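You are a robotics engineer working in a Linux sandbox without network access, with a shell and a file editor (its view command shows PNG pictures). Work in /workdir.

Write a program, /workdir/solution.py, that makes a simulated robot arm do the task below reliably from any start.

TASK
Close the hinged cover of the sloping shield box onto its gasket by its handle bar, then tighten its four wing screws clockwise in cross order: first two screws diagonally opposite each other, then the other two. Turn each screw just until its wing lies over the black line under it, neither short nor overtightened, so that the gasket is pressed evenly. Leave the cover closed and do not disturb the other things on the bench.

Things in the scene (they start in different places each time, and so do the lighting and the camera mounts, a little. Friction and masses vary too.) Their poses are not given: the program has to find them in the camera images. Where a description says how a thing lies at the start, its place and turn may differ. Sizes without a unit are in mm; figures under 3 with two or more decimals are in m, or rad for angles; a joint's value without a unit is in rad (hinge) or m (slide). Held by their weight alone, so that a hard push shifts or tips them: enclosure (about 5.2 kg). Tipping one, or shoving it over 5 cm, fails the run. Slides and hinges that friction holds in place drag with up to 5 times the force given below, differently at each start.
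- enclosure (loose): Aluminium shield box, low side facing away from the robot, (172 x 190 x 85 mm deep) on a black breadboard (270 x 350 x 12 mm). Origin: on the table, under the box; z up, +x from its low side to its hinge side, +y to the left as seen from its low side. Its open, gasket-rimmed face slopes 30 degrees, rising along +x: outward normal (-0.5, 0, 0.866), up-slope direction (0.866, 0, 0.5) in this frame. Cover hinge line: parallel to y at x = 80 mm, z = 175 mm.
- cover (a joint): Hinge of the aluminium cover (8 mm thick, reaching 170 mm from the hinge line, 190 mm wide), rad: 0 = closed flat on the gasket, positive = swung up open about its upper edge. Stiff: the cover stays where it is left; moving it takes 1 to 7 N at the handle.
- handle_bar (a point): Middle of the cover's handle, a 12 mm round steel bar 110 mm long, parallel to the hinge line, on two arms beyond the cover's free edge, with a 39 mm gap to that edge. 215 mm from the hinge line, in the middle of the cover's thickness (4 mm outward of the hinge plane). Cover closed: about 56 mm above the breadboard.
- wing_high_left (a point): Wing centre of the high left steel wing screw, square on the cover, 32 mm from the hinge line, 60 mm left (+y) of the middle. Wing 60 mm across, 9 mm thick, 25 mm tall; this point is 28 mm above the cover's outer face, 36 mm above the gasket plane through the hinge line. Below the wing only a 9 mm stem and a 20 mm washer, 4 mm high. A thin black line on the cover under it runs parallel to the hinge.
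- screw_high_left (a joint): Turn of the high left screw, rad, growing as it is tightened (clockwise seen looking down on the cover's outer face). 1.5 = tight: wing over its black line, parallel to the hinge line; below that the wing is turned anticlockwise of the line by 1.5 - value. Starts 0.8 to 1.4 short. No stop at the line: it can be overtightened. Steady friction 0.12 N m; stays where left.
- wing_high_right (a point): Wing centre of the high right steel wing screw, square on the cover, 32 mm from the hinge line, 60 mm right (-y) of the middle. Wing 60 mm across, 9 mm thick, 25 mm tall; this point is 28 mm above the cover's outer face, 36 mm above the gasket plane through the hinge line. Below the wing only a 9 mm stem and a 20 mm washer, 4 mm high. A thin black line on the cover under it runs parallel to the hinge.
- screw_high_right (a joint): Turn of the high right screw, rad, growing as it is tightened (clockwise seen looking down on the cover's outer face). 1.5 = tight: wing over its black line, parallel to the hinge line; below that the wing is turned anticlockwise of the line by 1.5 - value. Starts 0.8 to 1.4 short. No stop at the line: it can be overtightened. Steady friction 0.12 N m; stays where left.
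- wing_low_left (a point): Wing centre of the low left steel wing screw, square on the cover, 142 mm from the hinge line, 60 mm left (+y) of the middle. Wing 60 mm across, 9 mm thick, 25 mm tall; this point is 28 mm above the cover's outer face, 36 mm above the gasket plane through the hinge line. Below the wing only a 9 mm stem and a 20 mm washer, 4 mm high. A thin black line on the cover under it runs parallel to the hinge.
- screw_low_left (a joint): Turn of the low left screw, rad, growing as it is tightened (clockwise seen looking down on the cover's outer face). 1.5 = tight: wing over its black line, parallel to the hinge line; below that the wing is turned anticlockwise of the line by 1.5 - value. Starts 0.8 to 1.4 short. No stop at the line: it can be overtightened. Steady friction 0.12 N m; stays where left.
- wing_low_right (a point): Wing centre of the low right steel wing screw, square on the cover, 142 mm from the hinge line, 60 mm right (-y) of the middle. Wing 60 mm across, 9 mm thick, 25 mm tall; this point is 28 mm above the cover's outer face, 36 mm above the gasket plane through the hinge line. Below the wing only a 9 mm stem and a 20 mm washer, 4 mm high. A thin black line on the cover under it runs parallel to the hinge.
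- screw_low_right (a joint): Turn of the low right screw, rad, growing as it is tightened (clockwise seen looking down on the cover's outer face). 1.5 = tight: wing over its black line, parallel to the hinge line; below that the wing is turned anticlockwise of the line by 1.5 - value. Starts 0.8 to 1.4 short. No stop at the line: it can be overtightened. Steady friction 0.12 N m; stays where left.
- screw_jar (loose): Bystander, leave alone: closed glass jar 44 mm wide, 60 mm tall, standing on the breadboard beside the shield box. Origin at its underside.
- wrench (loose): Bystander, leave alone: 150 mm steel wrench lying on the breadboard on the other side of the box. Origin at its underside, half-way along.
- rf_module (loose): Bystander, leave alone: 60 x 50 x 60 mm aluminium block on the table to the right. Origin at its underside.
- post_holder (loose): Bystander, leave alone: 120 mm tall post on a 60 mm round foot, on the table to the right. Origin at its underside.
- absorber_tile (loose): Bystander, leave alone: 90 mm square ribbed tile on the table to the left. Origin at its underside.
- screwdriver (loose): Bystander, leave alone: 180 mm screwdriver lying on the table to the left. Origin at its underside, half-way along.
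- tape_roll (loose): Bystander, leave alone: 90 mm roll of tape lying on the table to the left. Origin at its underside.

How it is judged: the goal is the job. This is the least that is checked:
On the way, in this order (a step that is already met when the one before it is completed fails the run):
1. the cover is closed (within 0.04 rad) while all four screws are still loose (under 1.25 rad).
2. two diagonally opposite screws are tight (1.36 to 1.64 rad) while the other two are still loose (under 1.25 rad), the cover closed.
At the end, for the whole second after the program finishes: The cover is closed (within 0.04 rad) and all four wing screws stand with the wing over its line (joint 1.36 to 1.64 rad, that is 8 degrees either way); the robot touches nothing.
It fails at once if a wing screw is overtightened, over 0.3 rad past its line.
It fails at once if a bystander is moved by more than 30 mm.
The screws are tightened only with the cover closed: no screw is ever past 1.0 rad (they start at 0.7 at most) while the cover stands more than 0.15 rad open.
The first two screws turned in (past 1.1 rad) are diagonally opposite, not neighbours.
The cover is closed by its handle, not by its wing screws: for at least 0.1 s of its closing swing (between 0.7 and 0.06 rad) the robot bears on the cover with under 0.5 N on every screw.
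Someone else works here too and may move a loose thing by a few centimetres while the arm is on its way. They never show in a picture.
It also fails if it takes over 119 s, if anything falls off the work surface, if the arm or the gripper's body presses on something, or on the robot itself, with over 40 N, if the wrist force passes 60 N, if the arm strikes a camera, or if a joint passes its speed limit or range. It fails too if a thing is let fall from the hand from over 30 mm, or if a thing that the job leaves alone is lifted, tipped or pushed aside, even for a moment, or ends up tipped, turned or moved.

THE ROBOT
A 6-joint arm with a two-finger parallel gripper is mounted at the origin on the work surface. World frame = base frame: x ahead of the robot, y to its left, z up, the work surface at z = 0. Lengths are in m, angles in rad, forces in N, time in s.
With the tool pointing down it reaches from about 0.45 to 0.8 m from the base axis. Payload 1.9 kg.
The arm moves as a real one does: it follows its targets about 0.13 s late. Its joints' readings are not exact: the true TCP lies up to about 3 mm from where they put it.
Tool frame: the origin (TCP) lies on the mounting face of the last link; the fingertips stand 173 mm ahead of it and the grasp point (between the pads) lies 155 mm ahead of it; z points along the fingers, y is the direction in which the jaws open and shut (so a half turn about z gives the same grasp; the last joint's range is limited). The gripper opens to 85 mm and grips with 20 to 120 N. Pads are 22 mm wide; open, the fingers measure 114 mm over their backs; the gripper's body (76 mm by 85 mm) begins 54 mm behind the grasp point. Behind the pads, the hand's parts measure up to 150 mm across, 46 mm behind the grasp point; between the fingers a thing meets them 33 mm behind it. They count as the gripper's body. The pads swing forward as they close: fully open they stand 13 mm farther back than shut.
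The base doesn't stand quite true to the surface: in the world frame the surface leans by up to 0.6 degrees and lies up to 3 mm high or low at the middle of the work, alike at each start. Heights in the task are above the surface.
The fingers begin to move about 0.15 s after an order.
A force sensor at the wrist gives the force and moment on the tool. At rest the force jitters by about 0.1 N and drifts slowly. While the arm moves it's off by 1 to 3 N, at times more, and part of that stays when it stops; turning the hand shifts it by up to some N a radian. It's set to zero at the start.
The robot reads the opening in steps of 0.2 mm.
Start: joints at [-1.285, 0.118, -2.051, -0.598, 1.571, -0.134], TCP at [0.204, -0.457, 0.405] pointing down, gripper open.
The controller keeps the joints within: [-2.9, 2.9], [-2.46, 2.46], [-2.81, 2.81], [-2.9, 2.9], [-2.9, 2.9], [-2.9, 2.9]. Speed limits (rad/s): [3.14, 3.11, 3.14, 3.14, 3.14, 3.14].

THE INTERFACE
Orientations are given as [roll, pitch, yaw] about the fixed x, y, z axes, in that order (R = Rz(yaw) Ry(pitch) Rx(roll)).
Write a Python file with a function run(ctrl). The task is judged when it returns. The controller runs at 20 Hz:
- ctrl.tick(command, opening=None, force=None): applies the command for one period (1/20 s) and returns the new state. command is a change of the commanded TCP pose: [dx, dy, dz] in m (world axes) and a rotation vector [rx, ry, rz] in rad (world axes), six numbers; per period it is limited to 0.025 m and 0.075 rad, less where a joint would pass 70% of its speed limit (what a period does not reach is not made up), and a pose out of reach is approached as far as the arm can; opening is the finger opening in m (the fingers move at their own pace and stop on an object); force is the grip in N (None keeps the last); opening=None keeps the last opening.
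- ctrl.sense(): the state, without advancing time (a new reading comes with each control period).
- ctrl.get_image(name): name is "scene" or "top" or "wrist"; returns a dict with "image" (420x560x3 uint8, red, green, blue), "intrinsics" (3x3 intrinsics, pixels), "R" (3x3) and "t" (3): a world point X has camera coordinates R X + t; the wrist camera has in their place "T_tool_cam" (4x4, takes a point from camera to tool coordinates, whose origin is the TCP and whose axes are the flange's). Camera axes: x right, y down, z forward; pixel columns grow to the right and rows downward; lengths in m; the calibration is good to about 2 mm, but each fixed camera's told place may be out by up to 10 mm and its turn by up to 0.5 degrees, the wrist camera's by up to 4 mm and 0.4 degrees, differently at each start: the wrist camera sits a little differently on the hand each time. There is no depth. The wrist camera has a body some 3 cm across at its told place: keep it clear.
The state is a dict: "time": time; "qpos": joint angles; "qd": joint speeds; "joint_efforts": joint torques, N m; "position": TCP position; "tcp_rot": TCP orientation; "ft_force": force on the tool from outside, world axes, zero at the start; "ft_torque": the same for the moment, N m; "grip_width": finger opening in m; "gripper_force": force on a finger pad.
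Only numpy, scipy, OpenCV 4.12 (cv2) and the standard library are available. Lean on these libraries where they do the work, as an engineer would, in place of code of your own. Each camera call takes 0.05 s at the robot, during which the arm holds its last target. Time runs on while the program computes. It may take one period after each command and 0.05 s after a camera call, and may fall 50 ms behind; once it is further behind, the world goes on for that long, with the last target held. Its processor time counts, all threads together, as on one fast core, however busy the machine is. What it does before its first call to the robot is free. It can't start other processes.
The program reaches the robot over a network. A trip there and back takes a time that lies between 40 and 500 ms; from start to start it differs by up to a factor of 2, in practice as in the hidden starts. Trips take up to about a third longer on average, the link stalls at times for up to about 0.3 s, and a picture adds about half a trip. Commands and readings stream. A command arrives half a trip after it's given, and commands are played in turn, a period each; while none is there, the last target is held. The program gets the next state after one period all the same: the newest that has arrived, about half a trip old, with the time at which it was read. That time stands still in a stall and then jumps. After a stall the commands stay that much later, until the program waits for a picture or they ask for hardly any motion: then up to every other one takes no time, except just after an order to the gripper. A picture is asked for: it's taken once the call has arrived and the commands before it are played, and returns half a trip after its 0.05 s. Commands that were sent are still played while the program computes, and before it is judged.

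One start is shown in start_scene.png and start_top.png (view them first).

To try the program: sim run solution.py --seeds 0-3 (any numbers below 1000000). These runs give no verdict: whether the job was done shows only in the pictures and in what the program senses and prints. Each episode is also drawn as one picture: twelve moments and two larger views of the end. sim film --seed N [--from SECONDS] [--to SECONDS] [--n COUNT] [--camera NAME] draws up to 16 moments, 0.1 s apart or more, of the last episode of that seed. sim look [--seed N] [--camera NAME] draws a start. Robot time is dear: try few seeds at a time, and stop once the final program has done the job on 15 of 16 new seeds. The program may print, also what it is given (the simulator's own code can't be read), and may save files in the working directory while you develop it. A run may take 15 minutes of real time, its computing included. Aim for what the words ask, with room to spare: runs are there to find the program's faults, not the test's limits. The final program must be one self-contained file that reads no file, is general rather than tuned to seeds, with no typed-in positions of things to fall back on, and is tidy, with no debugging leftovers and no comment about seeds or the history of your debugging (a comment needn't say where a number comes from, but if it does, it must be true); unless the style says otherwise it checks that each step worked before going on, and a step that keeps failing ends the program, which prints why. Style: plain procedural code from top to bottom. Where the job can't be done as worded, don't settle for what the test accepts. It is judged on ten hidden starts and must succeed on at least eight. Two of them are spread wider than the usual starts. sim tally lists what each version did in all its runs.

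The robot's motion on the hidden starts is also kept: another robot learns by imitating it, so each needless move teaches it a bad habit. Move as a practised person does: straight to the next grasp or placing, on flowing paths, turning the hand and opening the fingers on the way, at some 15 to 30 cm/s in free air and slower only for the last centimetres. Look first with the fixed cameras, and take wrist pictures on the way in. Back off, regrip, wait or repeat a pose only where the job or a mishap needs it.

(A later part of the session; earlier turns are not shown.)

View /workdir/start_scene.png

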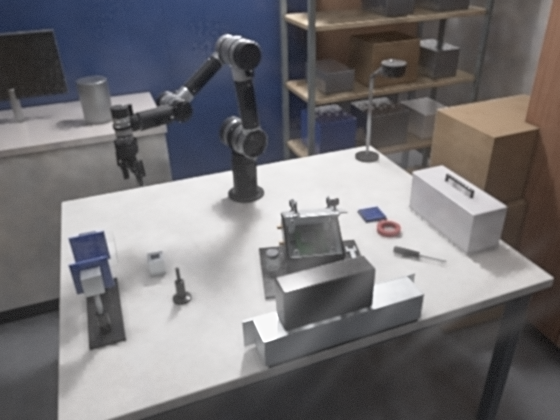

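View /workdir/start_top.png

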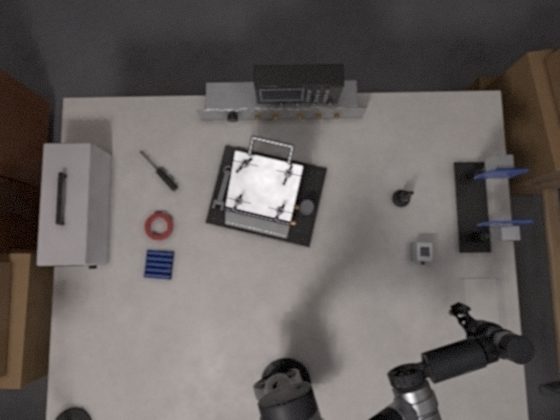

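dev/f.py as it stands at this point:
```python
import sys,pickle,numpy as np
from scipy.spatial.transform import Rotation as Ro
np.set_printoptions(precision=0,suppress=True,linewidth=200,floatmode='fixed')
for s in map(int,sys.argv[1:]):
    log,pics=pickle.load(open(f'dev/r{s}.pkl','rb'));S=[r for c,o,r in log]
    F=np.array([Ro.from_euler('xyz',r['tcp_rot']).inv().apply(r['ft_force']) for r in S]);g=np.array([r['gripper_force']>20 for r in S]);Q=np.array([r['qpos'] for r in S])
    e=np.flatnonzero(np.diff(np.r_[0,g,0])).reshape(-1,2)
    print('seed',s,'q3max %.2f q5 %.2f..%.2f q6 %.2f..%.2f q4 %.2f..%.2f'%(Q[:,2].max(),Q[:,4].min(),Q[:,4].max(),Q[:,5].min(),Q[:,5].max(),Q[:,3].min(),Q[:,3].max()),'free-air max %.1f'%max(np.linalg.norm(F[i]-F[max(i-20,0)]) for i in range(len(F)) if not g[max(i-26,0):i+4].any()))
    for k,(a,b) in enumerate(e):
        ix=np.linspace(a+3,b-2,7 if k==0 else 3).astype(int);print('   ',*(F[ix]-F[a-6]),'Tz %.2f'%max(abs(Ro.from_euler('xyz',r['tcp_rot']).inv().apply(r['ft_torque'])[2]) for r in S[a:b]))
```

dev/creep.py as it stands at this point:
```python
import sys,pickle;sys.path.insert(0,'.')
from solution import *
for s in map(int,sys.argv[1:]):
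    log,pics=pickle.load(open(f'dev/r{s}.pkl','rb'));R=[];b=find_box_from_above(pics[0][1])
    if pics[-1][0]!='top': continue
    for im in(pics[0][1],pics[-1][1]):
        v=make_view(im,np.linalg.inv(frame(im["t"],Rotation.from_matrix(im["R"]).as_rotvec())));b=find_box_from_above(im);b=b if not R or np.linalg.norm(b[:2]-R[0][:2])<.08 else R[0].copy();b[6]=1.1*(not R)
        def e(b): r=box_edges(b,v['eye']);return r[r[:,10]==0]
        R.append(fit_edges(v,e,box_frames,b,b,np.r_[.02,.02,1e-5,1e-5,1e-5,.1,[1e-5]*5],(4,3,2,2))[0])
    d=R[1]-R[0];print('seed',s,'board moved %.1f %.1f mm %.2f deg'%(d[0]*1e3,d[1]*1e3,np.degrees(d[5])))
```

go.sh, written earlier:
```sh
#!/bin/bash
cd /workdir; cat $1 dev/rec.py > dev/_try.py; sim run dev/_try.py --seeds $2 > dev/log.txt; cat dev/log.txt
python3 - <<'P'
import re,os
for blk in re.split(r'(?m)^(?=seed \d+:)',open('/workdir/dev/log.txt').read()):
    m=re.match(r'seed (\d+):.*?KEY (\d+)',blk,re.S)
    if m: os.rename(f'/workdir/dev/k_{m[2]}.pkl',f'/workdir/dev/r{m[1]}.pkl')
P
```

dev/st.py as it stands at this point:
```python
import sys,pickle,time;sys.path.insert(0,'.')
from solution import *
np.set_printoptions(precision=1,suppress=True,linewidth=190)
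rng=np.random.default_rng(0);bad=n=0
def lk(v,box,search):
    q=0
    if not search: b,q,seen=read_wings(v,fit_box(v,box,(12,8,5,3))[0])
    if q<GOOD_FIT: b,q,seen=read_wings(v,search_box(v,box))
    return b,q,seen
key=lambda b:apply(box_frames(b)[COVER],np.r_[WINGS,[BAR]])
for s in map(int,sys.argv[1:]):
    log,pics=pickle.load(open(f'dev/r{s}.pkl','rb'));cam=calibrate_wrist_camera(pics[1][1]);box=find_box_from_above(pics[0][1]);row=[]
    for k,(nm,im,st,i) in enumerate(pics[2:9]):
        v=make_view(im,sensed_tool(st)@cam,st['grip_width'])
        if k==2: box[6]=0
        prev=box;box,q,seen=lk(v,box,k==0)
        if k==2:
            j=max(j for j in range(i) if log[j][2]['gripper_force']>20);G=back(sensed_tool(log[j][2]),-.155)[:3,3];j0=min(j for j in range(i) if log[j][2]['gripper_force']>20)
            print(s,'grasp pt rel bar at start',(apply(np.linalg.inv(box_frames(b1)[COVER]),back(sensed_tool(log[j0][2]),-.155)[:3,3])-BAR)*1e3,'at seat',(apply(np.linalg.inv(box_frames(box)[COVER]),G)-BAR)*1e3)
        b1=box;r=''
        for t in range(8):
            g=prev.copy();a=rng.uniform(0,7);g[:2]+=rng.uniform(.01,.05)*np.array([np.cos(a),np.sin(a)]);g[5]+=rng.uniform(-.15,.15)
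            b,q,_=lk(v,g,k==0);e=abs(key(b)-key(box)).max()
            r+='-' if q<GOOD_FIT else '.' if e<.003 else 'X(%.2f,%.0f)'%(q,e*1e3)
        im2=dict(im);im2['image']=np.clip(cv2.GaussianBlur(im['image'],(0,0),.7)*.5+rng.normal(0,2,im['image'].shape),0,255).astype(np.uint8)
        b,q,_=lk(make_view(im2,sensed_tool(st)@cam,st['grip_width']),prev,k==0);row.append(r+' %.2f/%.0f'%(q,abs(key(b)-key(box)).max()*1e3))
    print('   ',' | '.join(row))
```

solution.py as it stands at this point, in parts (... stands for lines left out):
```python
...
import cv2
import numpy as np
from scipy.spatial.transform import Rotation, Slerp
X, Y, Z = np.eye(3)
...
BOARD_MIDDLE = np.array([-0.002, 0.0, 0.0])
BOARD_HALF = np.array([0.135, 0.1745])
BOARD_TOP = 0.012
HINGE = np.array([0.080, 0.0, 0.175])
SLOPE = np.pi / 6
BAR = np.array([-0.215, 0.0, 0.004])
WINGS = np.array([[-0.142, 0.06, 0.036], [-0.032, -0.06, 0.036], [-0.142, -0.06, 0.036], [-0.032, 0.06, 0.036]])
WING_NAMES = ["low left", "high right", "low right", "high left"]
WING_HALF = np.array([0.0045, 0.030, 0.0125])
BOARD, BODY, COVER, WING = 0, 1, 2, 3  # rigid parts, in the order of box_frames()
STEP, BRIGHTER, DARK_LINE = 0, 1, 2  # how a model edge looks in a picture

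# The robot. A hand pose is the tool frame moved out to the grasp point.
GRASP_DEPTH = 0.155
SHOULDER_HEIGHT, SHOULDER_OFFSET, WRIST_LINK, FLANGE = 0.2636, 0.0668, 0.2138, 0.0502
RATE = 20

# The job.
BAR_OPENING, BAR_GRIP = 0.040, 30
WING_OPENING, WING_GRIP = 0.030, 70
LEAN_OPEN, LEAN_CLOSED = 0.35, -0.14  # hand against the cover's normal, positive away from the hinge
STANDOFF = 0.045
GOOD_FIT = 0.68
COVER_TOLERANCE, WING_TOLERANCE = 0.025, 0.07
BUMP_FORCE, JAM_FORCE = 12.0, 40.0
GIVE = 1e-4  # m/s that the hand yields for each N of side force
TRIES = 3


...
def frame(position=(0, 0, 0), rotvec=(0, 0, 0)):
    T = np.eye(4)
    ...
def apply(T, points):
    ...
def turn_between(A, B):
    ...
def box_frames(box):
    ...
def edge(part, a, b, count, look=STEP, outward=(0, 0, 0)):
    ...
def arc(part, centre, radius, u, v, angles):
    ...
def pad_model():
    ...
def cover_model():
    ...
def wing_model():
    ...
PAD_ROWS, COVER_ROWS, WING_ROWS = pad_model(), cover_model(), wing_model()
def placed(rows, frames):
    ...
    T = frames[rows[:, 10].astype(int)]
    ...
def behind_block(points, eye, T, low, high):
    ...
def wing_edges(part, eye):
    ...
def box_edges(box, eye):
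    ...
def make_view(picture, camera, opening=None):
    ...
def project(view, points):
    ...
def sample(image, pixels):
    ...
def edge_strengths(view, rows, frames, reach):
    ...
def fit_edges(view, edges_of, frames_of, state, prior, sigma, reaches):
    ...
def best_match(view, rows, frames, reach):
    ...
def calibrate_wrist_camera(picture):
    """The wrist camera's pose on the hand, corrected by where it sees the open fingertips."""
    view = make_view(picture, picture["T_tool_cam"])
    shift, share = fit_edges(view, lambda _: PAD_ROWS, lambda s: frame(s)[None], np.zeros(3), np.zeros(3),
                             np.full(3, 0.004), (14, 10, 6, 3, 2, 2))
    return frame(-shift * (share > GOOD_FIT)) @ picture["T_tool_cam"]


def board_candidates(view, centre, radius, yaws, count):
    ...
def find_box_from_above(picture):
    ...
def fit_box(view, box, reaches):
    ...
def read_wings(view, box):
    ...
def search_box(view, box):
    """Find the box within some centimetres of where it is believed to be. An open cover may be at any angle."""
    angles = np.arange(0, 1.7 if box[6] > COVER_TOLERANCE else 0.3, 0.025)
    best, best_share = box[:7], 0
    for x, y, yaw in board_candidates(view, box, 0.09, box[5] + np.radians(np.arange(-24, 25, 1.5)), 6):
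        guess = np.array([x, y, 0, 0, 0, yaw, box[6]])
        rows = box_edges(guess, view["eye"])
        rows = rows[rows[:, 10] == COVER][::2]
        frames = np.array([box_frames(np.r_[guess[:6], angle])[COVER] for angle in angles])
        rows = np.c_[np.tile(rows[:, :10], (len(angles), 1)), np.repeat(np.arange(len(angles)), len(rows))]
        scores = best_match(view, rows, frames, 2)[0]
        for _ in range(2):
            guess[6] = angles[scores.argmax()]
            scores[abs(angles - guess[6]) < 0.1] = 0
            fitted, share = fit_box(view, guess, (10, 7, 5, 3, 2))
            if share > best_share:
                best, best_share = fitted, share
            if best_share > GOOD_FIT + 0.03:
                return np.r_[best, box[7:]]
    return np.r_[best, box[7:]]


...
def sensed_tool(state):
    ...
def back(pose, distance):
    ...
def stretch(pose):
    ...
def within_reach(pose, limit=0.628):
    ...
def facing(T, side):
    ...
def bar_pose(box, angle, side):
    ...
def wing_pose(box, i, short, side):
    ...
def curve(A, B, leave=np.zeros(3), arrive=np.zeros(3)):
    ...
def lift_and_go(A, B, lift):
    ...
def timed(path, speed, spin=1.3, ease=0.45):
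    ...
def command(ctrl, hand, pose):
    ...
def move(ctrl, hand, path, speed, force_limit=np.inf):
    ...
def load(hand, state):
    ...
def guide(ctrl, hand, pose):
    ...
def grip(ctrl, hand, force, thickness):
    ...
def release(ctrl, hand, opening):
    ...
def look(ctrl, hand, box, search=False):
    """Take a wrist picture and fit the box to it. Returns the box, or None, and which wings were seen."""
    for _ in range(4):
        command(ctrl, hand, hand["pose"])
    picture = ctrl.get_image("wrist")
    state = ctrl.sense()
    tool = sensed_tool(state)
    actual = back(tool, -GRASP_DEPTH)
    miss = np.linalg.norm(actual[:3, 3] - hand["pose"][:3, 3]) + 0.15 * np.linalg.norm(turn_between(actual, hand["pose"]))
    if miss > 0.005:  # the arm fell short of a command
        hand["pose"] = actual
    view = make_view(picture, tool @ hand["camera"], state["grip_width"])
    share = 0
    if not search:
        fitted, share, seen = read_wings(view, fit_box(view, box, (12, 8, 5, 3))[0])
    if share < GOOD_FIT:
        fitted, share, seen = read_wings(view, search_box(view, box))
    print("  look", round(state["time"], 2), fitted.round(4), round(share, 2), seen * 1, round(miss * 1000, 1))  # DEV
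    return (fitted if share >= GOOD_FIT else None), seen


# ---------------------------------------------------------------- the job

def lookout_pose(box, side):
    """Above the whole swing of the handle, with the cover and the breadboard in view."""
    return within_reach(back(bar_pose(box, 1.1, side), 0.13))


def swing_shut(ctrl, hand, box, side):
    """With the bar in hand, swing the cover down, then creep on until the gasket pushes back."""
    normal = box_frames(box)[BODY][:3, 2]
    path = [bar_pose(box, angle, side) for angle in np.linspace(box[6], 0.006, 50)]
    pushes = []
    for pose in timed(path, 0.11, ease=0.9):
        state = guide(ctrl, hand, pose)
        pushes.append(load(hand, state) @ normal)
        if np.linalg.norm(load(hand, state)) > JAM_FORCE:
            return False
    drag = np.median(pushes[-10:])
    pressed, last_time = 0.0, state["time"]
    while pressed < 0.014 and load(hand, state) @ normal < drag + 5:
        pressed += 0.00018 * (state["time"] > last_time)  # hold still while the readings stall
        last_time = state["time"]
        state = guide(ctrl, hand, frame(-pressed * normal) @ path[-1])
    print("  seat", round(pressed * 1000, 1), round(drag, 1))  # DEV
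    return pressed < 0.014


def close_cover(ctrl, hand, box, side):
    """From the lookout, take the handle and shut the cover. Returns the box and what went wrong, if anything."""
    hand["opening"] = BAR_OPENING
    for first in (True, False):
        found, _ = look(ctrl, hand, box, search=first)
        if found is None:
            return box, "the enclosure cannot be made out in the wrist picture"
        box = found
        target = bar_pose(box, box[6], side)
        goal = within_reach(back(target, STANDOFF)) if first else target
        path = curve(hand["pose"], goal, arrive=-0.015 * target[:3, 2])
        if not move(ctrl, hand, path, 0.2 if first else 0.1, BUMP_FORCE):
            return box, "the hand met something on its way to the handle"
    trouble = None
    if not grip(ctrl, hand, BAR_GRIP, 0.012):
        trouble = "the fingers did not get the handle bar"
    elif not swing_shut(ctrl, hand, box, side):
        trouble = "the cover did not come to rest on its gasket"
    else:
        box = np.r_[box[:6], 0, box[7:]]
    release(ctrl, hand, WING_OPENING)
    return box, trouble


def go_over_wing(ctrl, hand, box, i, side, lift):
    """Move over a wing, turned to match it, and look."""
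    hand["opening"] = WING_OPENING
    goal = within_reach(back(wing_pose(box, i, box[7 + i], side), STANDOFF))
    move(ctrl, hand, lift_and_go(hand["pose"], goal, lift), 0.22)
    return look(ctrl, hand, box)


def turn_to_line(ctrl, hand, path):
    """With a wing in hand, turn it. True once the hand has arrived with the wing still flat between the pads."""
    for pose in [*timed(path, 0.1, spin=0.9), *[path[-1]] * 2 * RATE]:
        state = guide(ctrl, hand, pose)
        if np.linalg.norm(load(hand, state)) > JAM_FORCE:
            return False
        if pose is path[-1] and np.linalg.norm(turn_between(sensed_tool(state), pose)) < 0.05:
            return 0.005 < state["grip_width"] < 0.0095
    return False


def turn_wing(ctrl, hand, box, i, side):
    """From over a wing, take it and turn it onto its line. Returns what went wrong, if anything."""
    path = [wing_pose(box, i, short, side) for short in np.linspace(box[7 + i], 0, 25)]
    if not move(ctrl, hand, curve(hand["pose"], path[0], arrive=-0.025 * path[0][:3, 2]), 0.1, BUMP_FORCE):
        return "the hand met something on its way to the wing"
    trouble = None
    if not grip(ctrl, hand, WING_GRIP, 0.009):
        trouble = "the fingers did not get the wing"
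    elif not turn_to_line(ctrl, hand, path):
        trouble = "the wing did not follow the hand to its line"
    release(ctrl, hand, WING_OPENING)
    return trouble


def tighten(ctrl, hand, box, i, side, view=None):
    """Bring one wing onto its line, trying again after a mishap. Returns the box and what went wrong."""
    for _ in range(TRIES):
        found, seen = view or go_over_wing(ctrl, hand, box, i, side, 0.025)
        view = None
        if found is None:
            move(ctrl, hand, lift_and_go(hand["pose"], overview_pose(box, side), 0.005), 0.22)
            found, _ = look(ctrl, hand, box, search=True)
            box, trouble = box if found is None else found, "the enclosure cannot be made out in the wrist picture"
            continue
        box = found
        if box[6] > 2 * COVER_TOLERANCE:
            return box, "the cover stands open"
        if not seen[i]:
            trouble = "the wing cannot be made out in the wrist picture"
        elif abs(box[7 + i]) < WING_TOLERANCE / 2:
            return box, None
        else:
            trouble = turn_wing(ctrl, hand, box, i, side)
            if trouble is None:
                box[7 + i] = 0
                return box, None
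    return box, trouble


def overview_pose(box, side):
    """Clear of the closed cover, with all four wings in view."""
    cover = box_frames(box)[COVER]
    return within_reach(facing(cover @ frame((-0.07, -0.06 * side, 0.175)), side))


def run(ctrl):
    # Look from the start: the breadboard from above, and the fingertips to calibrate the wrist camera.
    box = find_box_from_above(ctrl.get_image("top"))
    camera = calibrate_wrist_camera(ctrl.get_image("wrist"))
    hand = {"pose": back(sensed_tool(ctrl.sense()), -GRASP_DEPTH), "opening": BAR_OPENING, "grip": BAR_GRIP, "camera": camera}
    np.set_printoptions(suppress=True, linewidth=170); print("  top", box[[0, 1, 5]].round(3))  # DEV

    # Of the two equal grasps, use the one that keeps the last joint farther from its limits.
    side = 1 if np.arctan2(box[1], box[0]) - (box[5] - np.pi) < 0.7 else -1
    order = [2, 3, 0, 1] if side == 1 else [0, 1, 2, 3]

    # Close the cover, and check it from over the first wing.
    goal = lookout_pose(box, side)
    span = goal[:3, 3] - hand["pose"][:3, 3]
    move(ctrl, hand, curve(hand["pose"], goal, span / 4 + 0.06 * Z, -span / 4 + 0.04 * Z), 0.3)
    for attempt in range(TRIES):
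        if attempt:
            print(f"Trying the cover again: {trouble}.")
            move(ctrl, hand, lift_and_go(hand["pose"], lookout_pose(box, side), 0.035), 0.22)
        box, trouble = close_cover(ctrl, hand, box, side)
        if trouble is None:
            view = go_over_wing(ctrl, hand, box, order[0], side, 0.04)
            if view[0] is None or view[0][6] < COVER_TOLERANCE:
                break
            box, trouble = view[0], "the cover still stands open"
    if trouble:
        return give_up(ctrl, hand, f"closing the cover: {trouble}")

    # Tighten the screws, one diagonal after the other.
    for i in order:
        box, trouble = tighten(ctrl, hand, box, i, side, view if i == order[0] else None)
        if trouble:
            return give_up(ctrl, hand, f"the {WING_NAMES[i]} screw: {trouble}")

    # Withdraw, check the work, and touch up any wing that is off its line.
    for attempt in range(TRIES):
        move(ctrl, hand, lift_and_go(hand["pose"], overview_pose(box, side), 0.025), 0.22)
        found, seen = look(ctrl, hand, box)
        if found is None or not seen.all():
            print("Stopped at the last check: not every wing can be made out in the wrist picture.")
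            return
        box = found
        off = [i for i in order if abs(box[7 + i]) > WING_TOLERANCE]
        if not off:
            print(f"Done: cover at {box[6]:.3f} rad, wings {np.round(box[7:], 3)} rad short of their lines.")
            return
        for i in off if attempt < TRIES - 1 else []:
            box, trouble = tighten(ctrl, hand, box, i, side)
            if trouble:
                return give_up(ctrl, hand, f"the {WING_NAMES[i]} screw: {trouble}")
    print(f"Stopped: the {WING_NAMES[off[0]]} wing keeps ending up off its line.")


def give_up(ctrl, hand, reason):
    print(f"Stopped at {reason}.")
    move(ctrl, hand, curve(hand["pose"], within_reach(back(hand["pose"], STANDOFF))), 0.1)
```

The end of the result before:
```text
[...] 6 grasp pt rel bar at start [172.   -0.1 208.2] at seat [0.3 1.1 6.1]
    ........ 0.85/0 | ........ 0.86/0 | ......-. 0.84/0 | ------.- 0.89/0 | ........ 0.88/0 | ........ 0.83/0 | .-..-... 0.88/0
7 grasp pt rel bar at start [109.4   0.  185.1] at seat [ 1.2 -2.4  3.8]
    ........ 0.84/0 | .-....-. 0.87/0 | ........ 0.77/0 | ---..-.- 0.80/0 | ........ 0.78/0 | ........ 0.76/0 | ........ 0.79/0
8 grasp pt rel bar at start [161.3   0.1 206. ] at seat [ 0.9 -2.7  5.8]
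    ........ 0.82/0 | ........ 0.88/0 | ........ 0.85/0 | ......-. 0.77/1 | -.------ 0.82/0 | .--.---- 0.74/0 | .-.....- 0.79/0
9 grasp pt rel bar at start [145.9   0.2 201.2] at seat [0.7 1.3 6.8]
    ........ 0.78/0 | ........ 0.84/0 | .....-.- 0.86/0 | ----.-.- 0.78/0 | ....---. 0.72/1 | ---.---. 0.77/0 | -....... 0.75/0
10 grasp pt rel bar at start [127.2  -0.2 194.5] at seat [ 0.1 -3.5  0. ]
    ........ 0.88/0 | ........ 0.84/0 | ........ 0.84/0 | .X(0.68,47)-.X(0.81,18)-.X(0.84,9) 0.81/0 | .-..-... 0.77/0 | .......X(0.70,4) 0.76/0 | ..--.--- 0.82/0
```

```bash
cd /workdir; python3 - <<'E'
s=open('solution.py').read()
def rep(a,b):
    global s
    assert s.count(a)==1,a
    s=s.replace(a,b)
rep("BAR_OPENING, BAR_GRIP = 0.040, 30","BAR_OPENING, BAR_GRIP = 0.040, 45")
rep("LEAN_OPEN, LEAN_CLOSED = 0.35, -0.14","LEAN_OPEN, LEAN_CLOSED = 0.25, -0.14")
rep("GOOD_FIT = 0.68","FAIR_FIT, GOOD_FIT = 0.62, 0.71  # shares of the model's edges found in a picture")
rep("best_share > GOOD_FIT + 0.03","best_share > GOOD_FIT")
rep("(share > GOOD_FIT)","(share > FAIR_FIT)")
rep('''    share = 0
    if not search:
        fitted, share, seen = read_wings(view, fit_box(view, box, (12, 8, 5, 3))[0])
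    if share < GOOD_FIT:
        fitted, share, seen = read_wings(view, search_box(view, box))
''','''    fits = [] if search else [read_wings(view, fit_box(view, box, (12, 8, 5, 3))[0])]
    if search or (fits[0][1] < GOOD_FIT and box[6] > COVER_TOLERANCE):
        fits.append(read_wings(view, search_box(view, box)))
    fitted, share, seen = max(fits, key=lambda fit: fit[1])
''')
rep("share >= GOOD_FIT else None","share >= FAIR_FIT else None")
rep("pressed < 0.014 and load(hand, state) @ normal < drag + 5","pressed < 0.018 and load(hand, state) @ normal < drag + 4")
rep("return pressed < 0.014","return pressed < 0.018")
rep("0.00018","0.00016")
a=s.index('def close_cover')
s=s[:a]+'''def close_cover(ctrl, hand, box, side):
    """From the lookout, take the handle and shut the cover. Returns the box and what went wrong, if anything."""
    hand["opening"] = BAR_OPENING
    for standoff, speed in ((STANDOFF, 0.2), (0, 0.1)):
        found, _ = look(ctrl, hand, box, search=standoff > 0)
        if found is None:
            return box, "the enclosure cannot be made out in the wrist picture"
        box = found
        target = bar_pose(box, box[6], side)
        path = curve(hand["pose"], back(target, standoff), arrive=-0.015 * target[:3, 2])
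        if not move(ctrl, hand, path, speed, BUMP_FORCE):
            return box, "the hand met something on its way to the handle"
    trouble = None
    if not grip(ctrl, hand, BAR_GRIP, 0.012):
        trouble = "the fingers did not get the handle bar"
    elif not swing_shut(ctrl, hand, box, side):
        trouble = "the cover did not come to rest on its gasket"
    else:
        box[6] = 0
    release(ctrl, hand, WING_OPENING)
    return box, trouble


def go_over_wing(ctrl, hand, box, i, side, lift=0.025):
    """Move over a wing, turned to match it, and look."""
    hand["opening"] = WING_OPENING
    goal = within_reach(back(wing_pose(box, i, box[7 + i], side), STANDOFF))
    move(ctrl, hand, lift_and_go(hand["pose"], goal, lift), 0.22)
    return look(ctrl, hand, box)


def turn_to_line(ctrl, hand, path):
    """With a wing in hand, turn it. True once the hand has arrived with the wing still flat between the pads."""
    poses = timed(path, 0.1, spin=0.9)
    for k in range(len(poses) + 2 * RATE):
        state = guide(ctrl, hand, poses[min(k, len(poses) - 1)])
        if np.linalg.norm(load(hand, state)) > JAM_FORCE:
            return False
        if k >= len(poses) and np.linalg.norm(turn_between(sensed_tool(state), poses[-1])) < 0.05:
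            return 0.005 < state["grip_width"] < 0.0095
    return False


def turn_wing(ctrl, hand, box, i, side):
    """From over a wing, take it and turn it onto its line. Returns what went wrong, if anything."""
    path = [wing_pose(box, i, short, side) for short in np.linspace(box[7 + i], 0, 25)]
    if not move(ctrl, hand, curve(hand["pose"], path[0], arrive=-0.025 * path[0][:3, 2]), 0.1, BUMP_FORCE):
        return "the hand met something on its way to the wing"
    trouble = None
    if not grip(ctrl, hand, WING_GRIP, 0.009):
        trouble = "the fingers did not get the wing"
    elif not turn_to_line(ctrl, hand, path):
        trouble = "the wing did not follow the hand to its line"
    release(ctrl, hand, WING_OPENING)
    return trouble


def tighten(ctrl, hand, box, i, side, sight=None):
    """Bring one wing onto its line, trying again after a mishap. Returns the box and what went wrong, if anything.

    `sight` is the result of go_over_wing if the hand is over the wing already.
    """
    trouble = None
    for attempt in range(TRIES):
        if attempt:
            print(f"Trying the {WING_NAMES[i]} screw again: {trouble}.")
        found, seen = sight if sight and not attempt else go_over_wing(ctrl, hand, box, i, side)
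        if found is None or not seen[i]:
            trouble = "the wing cannot be made out in the wrist picture"
            move(ctrl, hand, lift_and_go(hand["pose"], lookout_pose(box, side), 0.005), 0.22)
            found, _ = look(ctrl, hand, box, search=True)
            box = box if found is None else found
            continue
        box = found
        if box[6] > 2 * COVER_TOLERANCE:
            return box, "the cover stands open"
        trouble = turn_wing(ctrl, hand, box, i, side) if abs(box[7 + i]) > WING_TOLERANCE / 2 else None
        if trouble is None:
            box[7 + i] = 0
            break
    return box, trouble


def give_up(ctrl, hand, reason):
    print(f"Stopped at {reason}.")
    move(ctrl, hand, curve(hand["pose"], within_reach(back(hand["pose"], STANDOFF))), 0.1)


def run(ctrl):
    # Look from the start: the breadboard from above, and the fingertips to calibrate the wrist camera.
    box = find_box_from_above(ctrl.get_image("top"))
    camera = calibrate_wrist_camera(ctrl.get_image("wrist"))
    start = back(sensed_tool(ctrl.sense()), -GRASP_DEPTH)
    hand = {"pose": start, "opening": BAR_OPENING, "grip": BAR_GRIP, "camera": camera}
    np.set_printoptions(suppress=True, linewidth=170); print("  top", box[[0, 1, 5]].round(3))  # DEV

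    # Of the two equal grasps, use the one that keeps the last joint farther from its limits.
    side = 1 if np.arctan2(box[1], box[0]) - (box[5] - np.pi) < 0.7 else -1
    order = [2, 3, 0, 1] if side == 1 else [0, 1, 2, 3]

    # Close the cover, and check it from over the first wing.
    goal = lookout_pose(box, side)
    span = goal[:3, 3] - start[:3, 3]
    move(ctrl, hand, curve(start, goal, span / 4 + 0.06 * Z, -span / 4 + 0.04 * Z), 0.3)
    trouble = None
    for attempt in range(TRIES):
        if attempt:
            print(f"Trying the cover again: {trouble}.")
            move(ctrl, hand, lift_and_go(hand["pose"], lookout_pose(box, side), 0.035), 0.22)
        box, trouble = close_cover(ctrl, hand, box, side)
        if trouble is None:
            sight = go_over_wing(ctrl, hand, box, order[0], side, lift=0.04)
            if sight[0] is None or sight[0][6] < COVER_TOLERANCE:
                break
            box, trouble = sight[0], "the cover still stands open"
    if trouble:
        return give_up(ctrl, hand, f"the cover: {trouble}")

    # Tighten the screws, one diagonal after the other. Withdraw, check, and touch up any wing that is off its line.
    for _ in range(TRIES):
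        for i in order:
            box, trouble = tighten(ctrl, hand, box, i, side, sight)
            sight = None
            if trouble:
                return give_up(ctrl, hand, f"the {WING_NAMES[i]} screw: {trouble}")
        move(ctrl, hand, lift_and_go(hand["pose"], overview_pose(box, side), 0.025), 0.22)
        box, seen = look(ctrl, hand, box)
        if box is None or not seen.all():
            print("Stopped at the last check: not every wing can be made out in the wrist picture.")
            return
        if box[6] > COVER_TOLERANCE:
            print("Stopped at the last check: the cover stands open.")
            return
        order = [i for i in order if abs(box[7 + i]) > WING_TOLERANCE]
        if not order:
            print(f"Done: the cover is shut and no wing is more than {np.degrees(abs(box[7:]).max()):.1f} degrees off its line.")
            return
    print(f"Stopped at the last check: the {WING_NAMES[order[0]]} wing keeps ending up off its line.")
'''
rep('''def swing_shut(''','''def overview_pose(box, side):
    """Clear of the closed cover, with all four wings in view."""
    cover = box_frames(box)[COVER]
    return within_reach(facing(cover @ frame((-0.07, -0.06 * side, 0.175)), side))


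def swing_shut(''')
rep("path = curve(hand[\"pose\"], back(target, standoff), arrive","path = curve(hand[\"pose\"], within_reach(back(target, standoff), 0.640), arrive")
open('solution.py','w').write(s)
s=open('dev/st.py').read()
s=s.replace("if q<GOOD_FIT: b,q,seen=read_wings(v,search_box(v,box))","if search or(q<GOOD_FIT and box[6]>.025):\n        r=read_wings(v,search_box(v,box))\n        if r[1]>q: b,q,seen=r").replace("'-' if q<GOOD_FIT","'-' if q<FAIR_FIT")
open('dev/st.py','w').write(s)
import pickle,cv2,numpy as np
ims=[]
for k in(9,10,11,12):
    p=pickle.load(open(f'dev/r{k}.pkl','rb'))[1];a,b=[cv2.cvtColor(p[i][1]['image'],cv2.COLOR_RGB2GRAY)[60:330,40:520] for i in(0,-1)];ims.append(np.dstack([a,a,b]))
cv2.imwrite('dev/o.png',cv2.resize(np.vstack([np.hstack(ims[:2]),np.hstack(ims[2:])]),None,fx=1.7,fy=1.7))
E
export OMP_NUM_THREADS=1; for a in "0 1 2" "6 7 8" "9 10" "11 12"; do python3 dev/st.py $a > "dev/st_$a.txt" & done; wait; cat dev/st_*.txt | grep -v grasp; python3 dev/plan.py
```

View /workdir/dev/o.png

```text
    ........ 0.86/0 | ........ 0.85/0 | -------- 0.85/0 | ------X(0.85,5)- 0.92/0 | -------- 0.80/0 | -------- 0.83/0 | -------- 0.82/0
    ........ 0.77/0 | ........ 0.80/0 | -------- 0.83/0 | -------- 0.83/0 | --.----- 0.79/0 | -------- 0.79/0 | -------- 0.79/0
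    ........ 0.83/0 | ........ 0.85/0 | -------- 0.80/0 | -------- 0.76/0 | -------- 0.80/0 | -------- 0.82/0 | -------- 0.84/0
    ........ 0.80/0 | ......-- 0.85/0 | -------- 0.80/0 | -------- 0.76/0 | -------- 0.74/0 | -------- 0.78/0 | -------- 0.79/0
    ........ 0.86/0 | ........ 0.86/0 | -------- 0.79/0 | -------- 0.80/1 | -------- 0.73/0 | ----.--- 0.78/0 | -------- 0.76/0
    ........ 0.85/0 | ........ 0.86/0 | -------- 0.84/0 | ------.- 0.89/0 | -------- 0.88/0 | -------- 0.83/0 | -------- 0.88/0
    ........ 0.84/0 | .-....-. 0.87/0 | -------- 0.77/0 | -------- 0.80/0 | -------- 0.78/0 | ----.--- 0.76/0 | -------- 0.79/0
    ........ 0.82/0 | ........ 0.88/0 | -------- 0.85/0 | -------- 0.77/1 | -------- 0.82/0 | -------- 0.74/0 | -------- 0.79/0
    ........ 0.78/0 | ........ 0.84/0 | -------- 0.86/0 | ------.- 0.78/0 | -------. 0.72/1 | -------- 0.77/0 | -------- 0.75/0
    ........ 0.88/0 | ........ 0.84/0 | -------- 0.84/0 | -------- 0.81/0 | -------- 0.77/0 | ----.--- 0.76/0 | -------- 0.82/0
(array([-1.285,  0.118, -2.049, -0.597,  1.571,  0.134]), np.float64(0.3410863045585862))
usual stretch speed q6 q3 -clear step lean xmax
   transit [ 0.564  0.525  2.139  2.136 -0.052  0.014  0.018  0.625] [ 0.556 -0.125  2.231  0.879]
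   app [ 0.564  0.564  2.148  2.06  -0.038  0.011  0.018  0.702] [0.533 0.039 3.039 1.266]
   app2 [ 0.548  0.114  2.143  2.061 -0.01   0.004  0.018  0.709] [0.545 0.109 1.747 1.333]
   swing [ 0.618  0.278  2.12   2.052 -0.006  0.007  0.018  0.786] [0.61  0.018 3.047 1.35 ]
   over [ 0.64   0.518  2.49   2.206 -0.006  0.01   0.018  0.802] [ 0.619 -0.068  3.024  0.996]
   down [ 0.645  0.352  2.49   2.206 -0.01   0.005  0.018  0.779] [0.62  0.157 2.951 1.161]
   turn [ 0.64   0.287  2.476  2.206 -0.013  0.     0.018  0.768] [ 0.595 -0.128  2.732  1.211]
   out [ 0.628  0.525  2.105  2.174 -0.01   0.009  0.018  0.748] [ 0.544 -0.142  2.973  1.345]
wide stretch speed q6 q3 -clear step lean xmax
   transit [ 0.618  0.538  2.135  2.18  -0.041  0.015  0.164  0.655] [ 0.503 -0.1    2.275  0.746]
   app [ 0.63   0.548  2.135  2.354 -0.036  0.01   0.164  0.764] [0.503 0.226 3.411 1.308]
   app2 [ 0.628  0.216  2.1    2.354 -0.01   0.004  0.164  0.767] [0.636 0.266 1.482 1.353]
   swing [ 0.64   0.298  2.089  2.338 -0.005  0.007  0.164  0.811] [0.646 0.204 3.479 1.333]
   over [ 0.64   0.532  2.63   2.509 -0.005  0.011  0.164  0.815] [0.646 0.204 3.479 1.333]
   down [ 0.645  0.372  2.63   2.509 -0.009  0.005  0.164  0.799] [ 0.646 -0.058  2.902  0.846]
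   turn [ 0.64   0.287  2.619  2.509 -0.011  0.     0.164  0.794] [0.505 0.219 1.421 1.127]
   out [ 0.643  0.632  2.102  2.371 -0.01   0.01   0.164  0.76 ] [ 0.648 -0.214  2.62   0.972]
```

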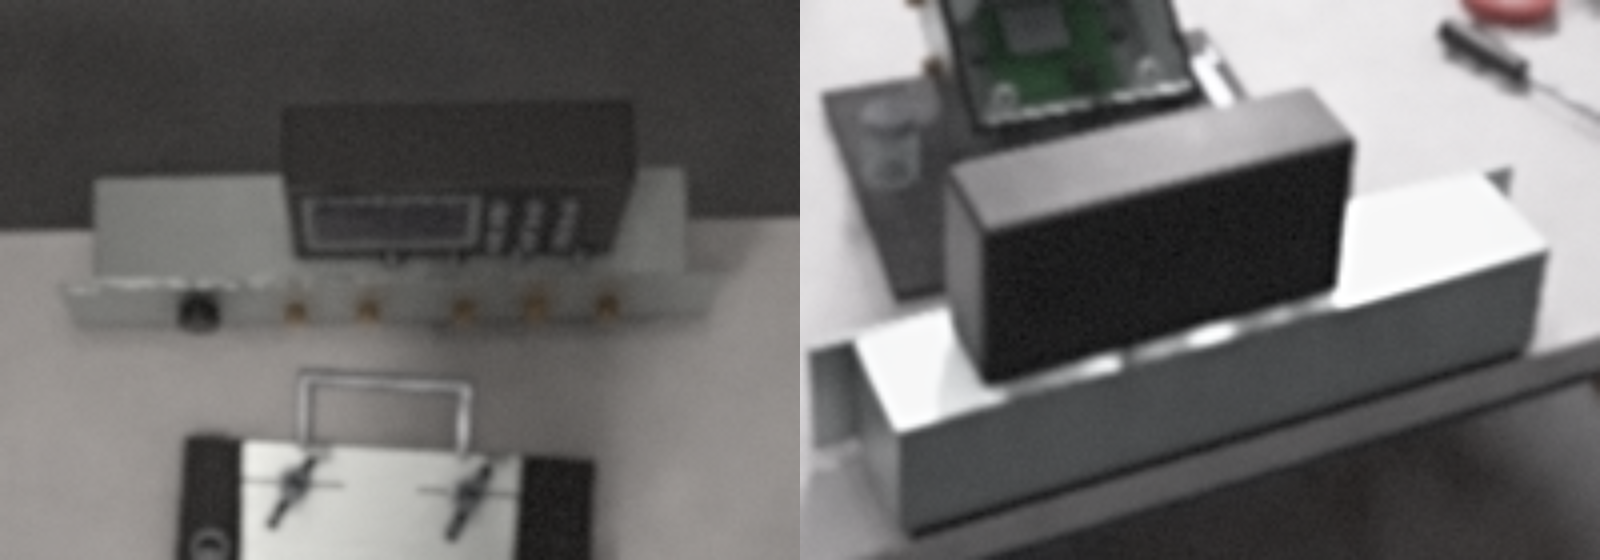

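```bash
cd /workdir; python3 - <<'E'
s=open('solution.py').read()
s=s.replace("np.linspace(box[6], 0.006, 50)","np.linspace(box[6], 0.014, 50)").replace("drag = np.median(pushes[-10:])","drag = min(np.median(pushes[-10:]), 10)")
open('solution.py','w').write(s)
open('dev/p4.py','w').write(s+'''
_look=look;_n=[0]
def look(ctrl,hand,box,search=False):
    _n[0]+=1;box=box.copy()
    if _n[0]==4: box[:2]+=(.02,-.02)
    b,seen=_look(ctrl,hand,box,search)
    if _n[0]==1: b[:2]+=(.02,.02)
    return b,seen
_tw=turn_to_line;_m=[0]
def turn_to_line(ctrl,hand,path):
    _m[0]+=1
    return _tw(ctrl,hand,path[:-3] if _m[0]==3 else path)
''')
import pickle,cv2,numpy as np
ims=[]
for k in(9,10,11,12):
    p=pickle.load(open(f'dev/r{k}.pkl','rb'))[1];a,b=[cv2.cvtColor(p[i][1]['image'],cv2.COLOR_RGB2GRAY)[60:330,40:520] for i in(0,-1)];ims.append(np.dstack([a,a,b]))
cv2.imwrite('dev/o2.png',cv2.resize(np.vstack([np.hstack(ims[:2]),np.hstack(ims[2:])]),None,fx=1.7,fy=1.7))
E
dev/go.sh dev/p4.py 13 | grep -v drawn; dev/go.sh solution.py 14-16 | grep -v drawn;python3 dev/f.py 13 14 15 16; python3 dev/creep.py 13 14 15 16
```

View /workdir/dev/o2.png

```text
seed 13: ran (52.49 s, 0.83 s of it while the program computed)
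  peaks (forces smoothed over 0.04 s; joint_speed as a share of its limit): {'wrist_N': 28.3, 'joint_speed': 0.45}
  printed:
      top [0.572 0.141 2.478]
      look 4.38 [ 0.5677  0.1409  0.0023 -0.0014 -0.0096  2.4787  0.9268  1.1     1.0388  0.8577  0.8359] 0.84 [0 1 1 1] 1.6
      look 6.17 [ 0.5666  0.1402  0.0028 -0.0045 -0.0094  2.4759  0.928   1.1     1.0388  0.8644  0.8359] 0.9 [0 0 1 0] 2.0
      seat 5.3 2.4
      look 15.07 [ 0.5624  0.1377  0.0028 -0.0043  0.0002  2.4826 -0.0069  1.4068  1.0289  0.8465  0.8331] 0.85 [1 0 1 1] 1.0
      look 21.43 [ 0.5822  0.1225  0.0022  0.0051 -0.0025  2.4693  0.0001  0.      1.1414  0.8465  0.8331] 0.48 [0 1 0 0] 1.5
      look 24.29 [ 0.5679  0.1404  0.0025 -0.0004 -0.0127  2.4715 -0.0082  0.022   1.0316  0.8542  0.8371] 0.84 [1 1 1 1] 1.7
    Trying the high right screw again: the wing cannot be made out in the wrist picture.
      look 27.14 [ 0.5615  0.1388  0.0004  0.0018 -0.0005  2.4706  0.0002  0.022   1.0287  0.8542  0.7387] 0.76 [0 1 0 0] 1.7
      look 32.76 [ 0.5625  0.138   0.0027 -0.0051 -0.0013  2.4666 -0.0089  0.022   0.0088  0.8528  0.8327] 0.8 [0 1 1 1] 3.0
      look 38.26 [ 0.5623  0.1362  0.0007 -0.0038  0.0015  2.4651  0.0027  0.022   0.0129  0.0928  0.8446] 0.77 [0 1 0 1] 1.6
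      look 43.62 [ 0.566   0.1354  0.0026 -0.012  -0.0106  2.4674 -0.0115  0.0296  0.0078  0.1176  0.0065] 0.82 [1 1 1 1] 2.0
      look 45.74 [ 0.5646  0.1394  0.0032 -0.0062 -0.0106  2.467  -0.0092  0.0296  0.0027  0.1107  0.0065] 0.81 [0 1 1 0] 1.7
      look 50.58 [ 0.5652  0.136   0.002  -0.0114 -0.0096  2.4678 -0.0121  0.0273  0.0077  0.0082  0.0077] 0.85 [1 1 1 1] 0.9
    Done: the cover is shut and no wing is more than 1.6 degrees off its line.
    KEY 23168979
1 run
seed 14: ran (39.94 s, 0.35 s of it while the program computed)
  peaks (forces smoothed over 0.04 s; joint_speed as a share of its limit): {'wrist_N': 30.53, 'joint_speed': 0.48}
  printed:
      top [ 0.494 -0.089  3.002]
      look 3.65 [ 0.4999 -0.0959  0.0043  0.0002 -0.0098  2.9687  1.1829  0.9722  0.9506  1.1     1.0753] 0.88 [1 1 0 1] 1.6
      look 5.15 [ 0.498  -0.0957  0.0041  0.0032 -0.0098  2.9696  1.1798  0.968   0.9448  1.1     1.0753] 0.91 [1 0 0 0] 1.7
      seat 7.7 2.4
      look 14.95 [ 0.4945 -0.0964  0.0029 -0.0048  0.0034  2.9689  0.0074  0.9718  0.9448  1.1259  1.0402] 0.91 [1 0 1 1] 0.5
      look 21.13 [ 0.4953 -0.0991  0.0031 -0.0034  0.0018  2.9702  0.0007  0.972   0.9377  0.0041  1.0722] 0.82 [1 0 1 1] 1.2
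      look 26.82 [ 0.4959 -0.096   0.001  -0.0044  0.0002  2.9723  0.0057  0.9748  0.9377 -0.0076  0.    ] 0.88 [1 0 0 0] 2.3
      look 32.59 [ 0.4947 -0.0965  0.0033 -0.005   0.0027  2.9783 -0.0021  0.      0.942   0.0052  0.0098] 0.82 [0 1 1 1] 1.4
      look 38.1 [ 0.4967 -0.0964  0.0015 -0.0081 -0.0114  2.9725  0.0018  0.0147  0.0243  0.0152  0.0087] 0.78 [1 1 1 1] 1.3
    Done: the cover is shut and no wing is more than 1.4 degrees off its line.
    KEY 06339690
seed 15: ran (45.06 s, 0.35 s of it while the program computed)
  peaks (forces smoothed over 0.04 s; joint_speed as a share of its limit): {'wrist_N': 29.63, 'joint_speed': 0.47}
  printed:
      top [0.542 0.171 2.094]
      look 4.62 [ 0.5433  0.1717  0.0038 -0.0078  0.0043  2.0666  1.1547  1.1537  0.9868  1.132   1.3267] 0.87 [1 1 1 1] 1.7
      look 6.2 [ 0.543   0.1707  0.0035 -0.0051  0.0039  2.064   1.1521  1.1537  0.9847  1.1308  1.3464] 0.82 [0 0 1 0] 1.5
      seat 9.4 3.9
      look 17.22 [ 0.5424  0.1681  0.0028 -0.0106  0.0081  2.0713 -0.003   1.1934  0.9635  1.1302  1.3122] 0.82 [1 0 1 1] 0.7
      look 23.61 [ 0.5419  0.1694  0.0006 -0.0037 -0.001   2.0717 -0.0009  0.      0.9613  1.1302  1.3984] 0.73 [0 1 0 0] 1.0
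      look 29.98 [ 0.5425  0.1693  0.0013 -0.0056  0.0111  2.0699  0.0006  0.007   0.0156  1.1249  1.2989] 0.76 [0 1 1 1] 1.6
      look 36.61 [ 0.5433  0.1725  0.002  -0.0034  0.0073  2.0777  0.0028  0.007   0.0176  0.      1.3153] 0.82 [0 1 0 1] 1.0
      look 42.98 [ 0.5435  0.1682  0.0027 -0.0158 -0.0008  2.0681 -0.0138  0.0064  0.0101  0.0106  0.0196] 0.78 [1 1 1 1] 1.0
    Done: the cover is shut and no wing is more than 1.1 degrees off its line.
    KEY 20039054
seed 16: ran (39.23 s, 0.44 s of it while the program computed)
  peaks (forces smoothed over 0.04 s; joint_speed as a share of its limit): {'wrist_N': 18.94, 'joint_speed': 0.45}
  printed:
      top [ 0.584 -0.133  2.653]
      look 3.72 [ 0.5912 -0.1203  0.0037 -0.0005 -0.0074  2.6274  1.1699  0.8901  0.8811  1.1     1.397 ] 0.92 [1 1 0 1] 1.9
      look 5.18 [ 0.5905 -0.1201  0.004   0.0009 -0.0087  2.6294  1.1677  0.8884  0.8819  1.1     1.397 ] 0.91 [1 0 0 0] 1.4
      seat 4.8 3.7
      look 13.99 [ 0.5853 -0.1206  0.0004 -0.004   0.0094  2.624   0.0061  0.8922  0.8819  1.3743  1.3167] 0.87 [1 0 1 0] 1.7
      look 20.38 [ 0.5871 -0.1253  0.0018 -0.0072  0.0055  2.6247 -0.0011  0.8892  0.8699  0.0101  1.3888] 0.86 [1 1 1 1] 0.9
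      look 26.36 [ 0.5877 -0.1237  0.001  -0.0089  0.0035  2.6241  0.0016  0.8944  0.8699  0.0101  0.    ] 0.8 [1 0 0 0] 2.3
      look 31.93 [ 0.5857 -0.1227  0.0014 -0.0059  0.0033  2.6234  0.003   0.      0.8824  0.0197  0.0022] 0.75 [0 1 1 1] 0.8
      look 37.4 [ 0.5878 -0.1239  0.002  -0.0117 -0.0077  2.62   -0.0097  0.0108  0.0011  0.0105  0.0064] 0.81 [1 1 1 1] 1.7
    Done: the cover is shut and no wing is more than 0.6 degrees off its line.
    KEY 30485279
3 run
seed 13 q3max -0.91 q5 1.33..1.93 q6 -2.50..-0.09 q4 -0.66..0.52 free-air max 4.7
    [-0. -0. -2.] [ 1.  5. -4.] [-5. -2. -4.] [-7. -6. -5.] [-7. -7. -6.] [-6. -6. -6.] [ -9. -15. -18.] Tz 0.17
    [ 2. -5. -5.] [ 2.  6. -1.] [ 4.  7. -2.] Tz 0.72
    [-2. -0. -2.] [-3. -7. -7.] [-4. -3. -8.] Tz 0.35
    [-1.  0. -2.] [-1. -2. -5.] [-2. -4. -5.] Tz 0.47
    [ 1. -2. -7.] [ -2. -10. -10.] [ -8. -17. -21.] Tz 0.54
    [-1.  2. -3.] [-1.  3. -4.] [ 1.  8. -3.] Tz 0.46
seed 14 q3max -0.98 q5 1.45..1.70 q6 -0.13..1.55 q4 -1.12..0.55 free-air max 2.7
    [ 5.  1. -1.] [ 6. -0. -4.] [ 6.  1. -5.] [ 7. 11. -5.] [ 7.  8. -6.] [ 9.  1. -5.] [  7.  19. -23.] Tz 0.05
    [-0. -1. -2.] [-5.  7. -6.] [ 1.  2. -5.] Tz 0.30
    [-0. -6. -2.] [-7.  4. -3.] [-3.  6. -0.] Tz 0.39
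    [-1.  4. -2.] [ 2.  4. -6.] [ 3. -1. -5.] Tz 0.64
    [-6.  3. -4.] [-1. -6. -1.] [ -2. -14.   7.] Tz 0.28
seed 15 q3max -1.38 q5 1.20..2.05 q6 -1.89..-0.08 q4 -0.67..-0.01 free-air max 3.3
    [ 0.  0. -0.] [ 2. -1. -4.] [-2. -2. -5.] [-5. -4. -5.] [-8. -9. -7.] [ -3. -12.  -6.] [-11. -13. -19.] Tz 0.13
    [-1. -0. -3.] [ 0. -1. -8.] [ -3.  -0. -11.] Tz 0.55
    [ -2. -13. -11.] [ -6. -16. -18.] [ -2.  -6. -12.] Tz 0.46
    [  1. -10.  -9.] [ -4. -21. -18.] [ -4.  -7. -13.] Tz 0.67
    [ 0. -6. -7.] [ 0. 11.  4.] [ 1.  9. -2.] Tz 0.30
seed 16 q3max -0.50 q5 1.49..1.70 q6 -0.13..1.81 q4 -0.98..0.57 free-air max 4.4
    [ 0.  1. -1.] [ 1. -1. -3.] [ 3.  4. -5.] [ 5.  5. -3.] [ 7.  9. -4.] [ 5.  4. -5.] [  6.  10. -11.] Tz 0.04
    [-1.  2. -2.] [ 0. 14. -3.] [ 6.  0. -2.] Tz 0.66
    [-3. -9. -1.] [-11.  11.  -1.] [-1.  5.  0.] Tz 0.42
    [7. 0. 0.] [ 1. 17. -0.] [ 8.  4. -1.] Tz 0.30
    [ 2.  2. -2.] [ 2. 12. -5.] [ 7.  2. -4.] Tz 0.23
seed 13 board moved 0.2 0.6 mm -0.43 deg
seed 14 board moved 1.9 -0.0 mm 0.56 deg
seed 15 board moved 1.8 1.2 mm -0.10 deg
seed 16 board moved 0.2 0.2 mm 0.14 deg
```

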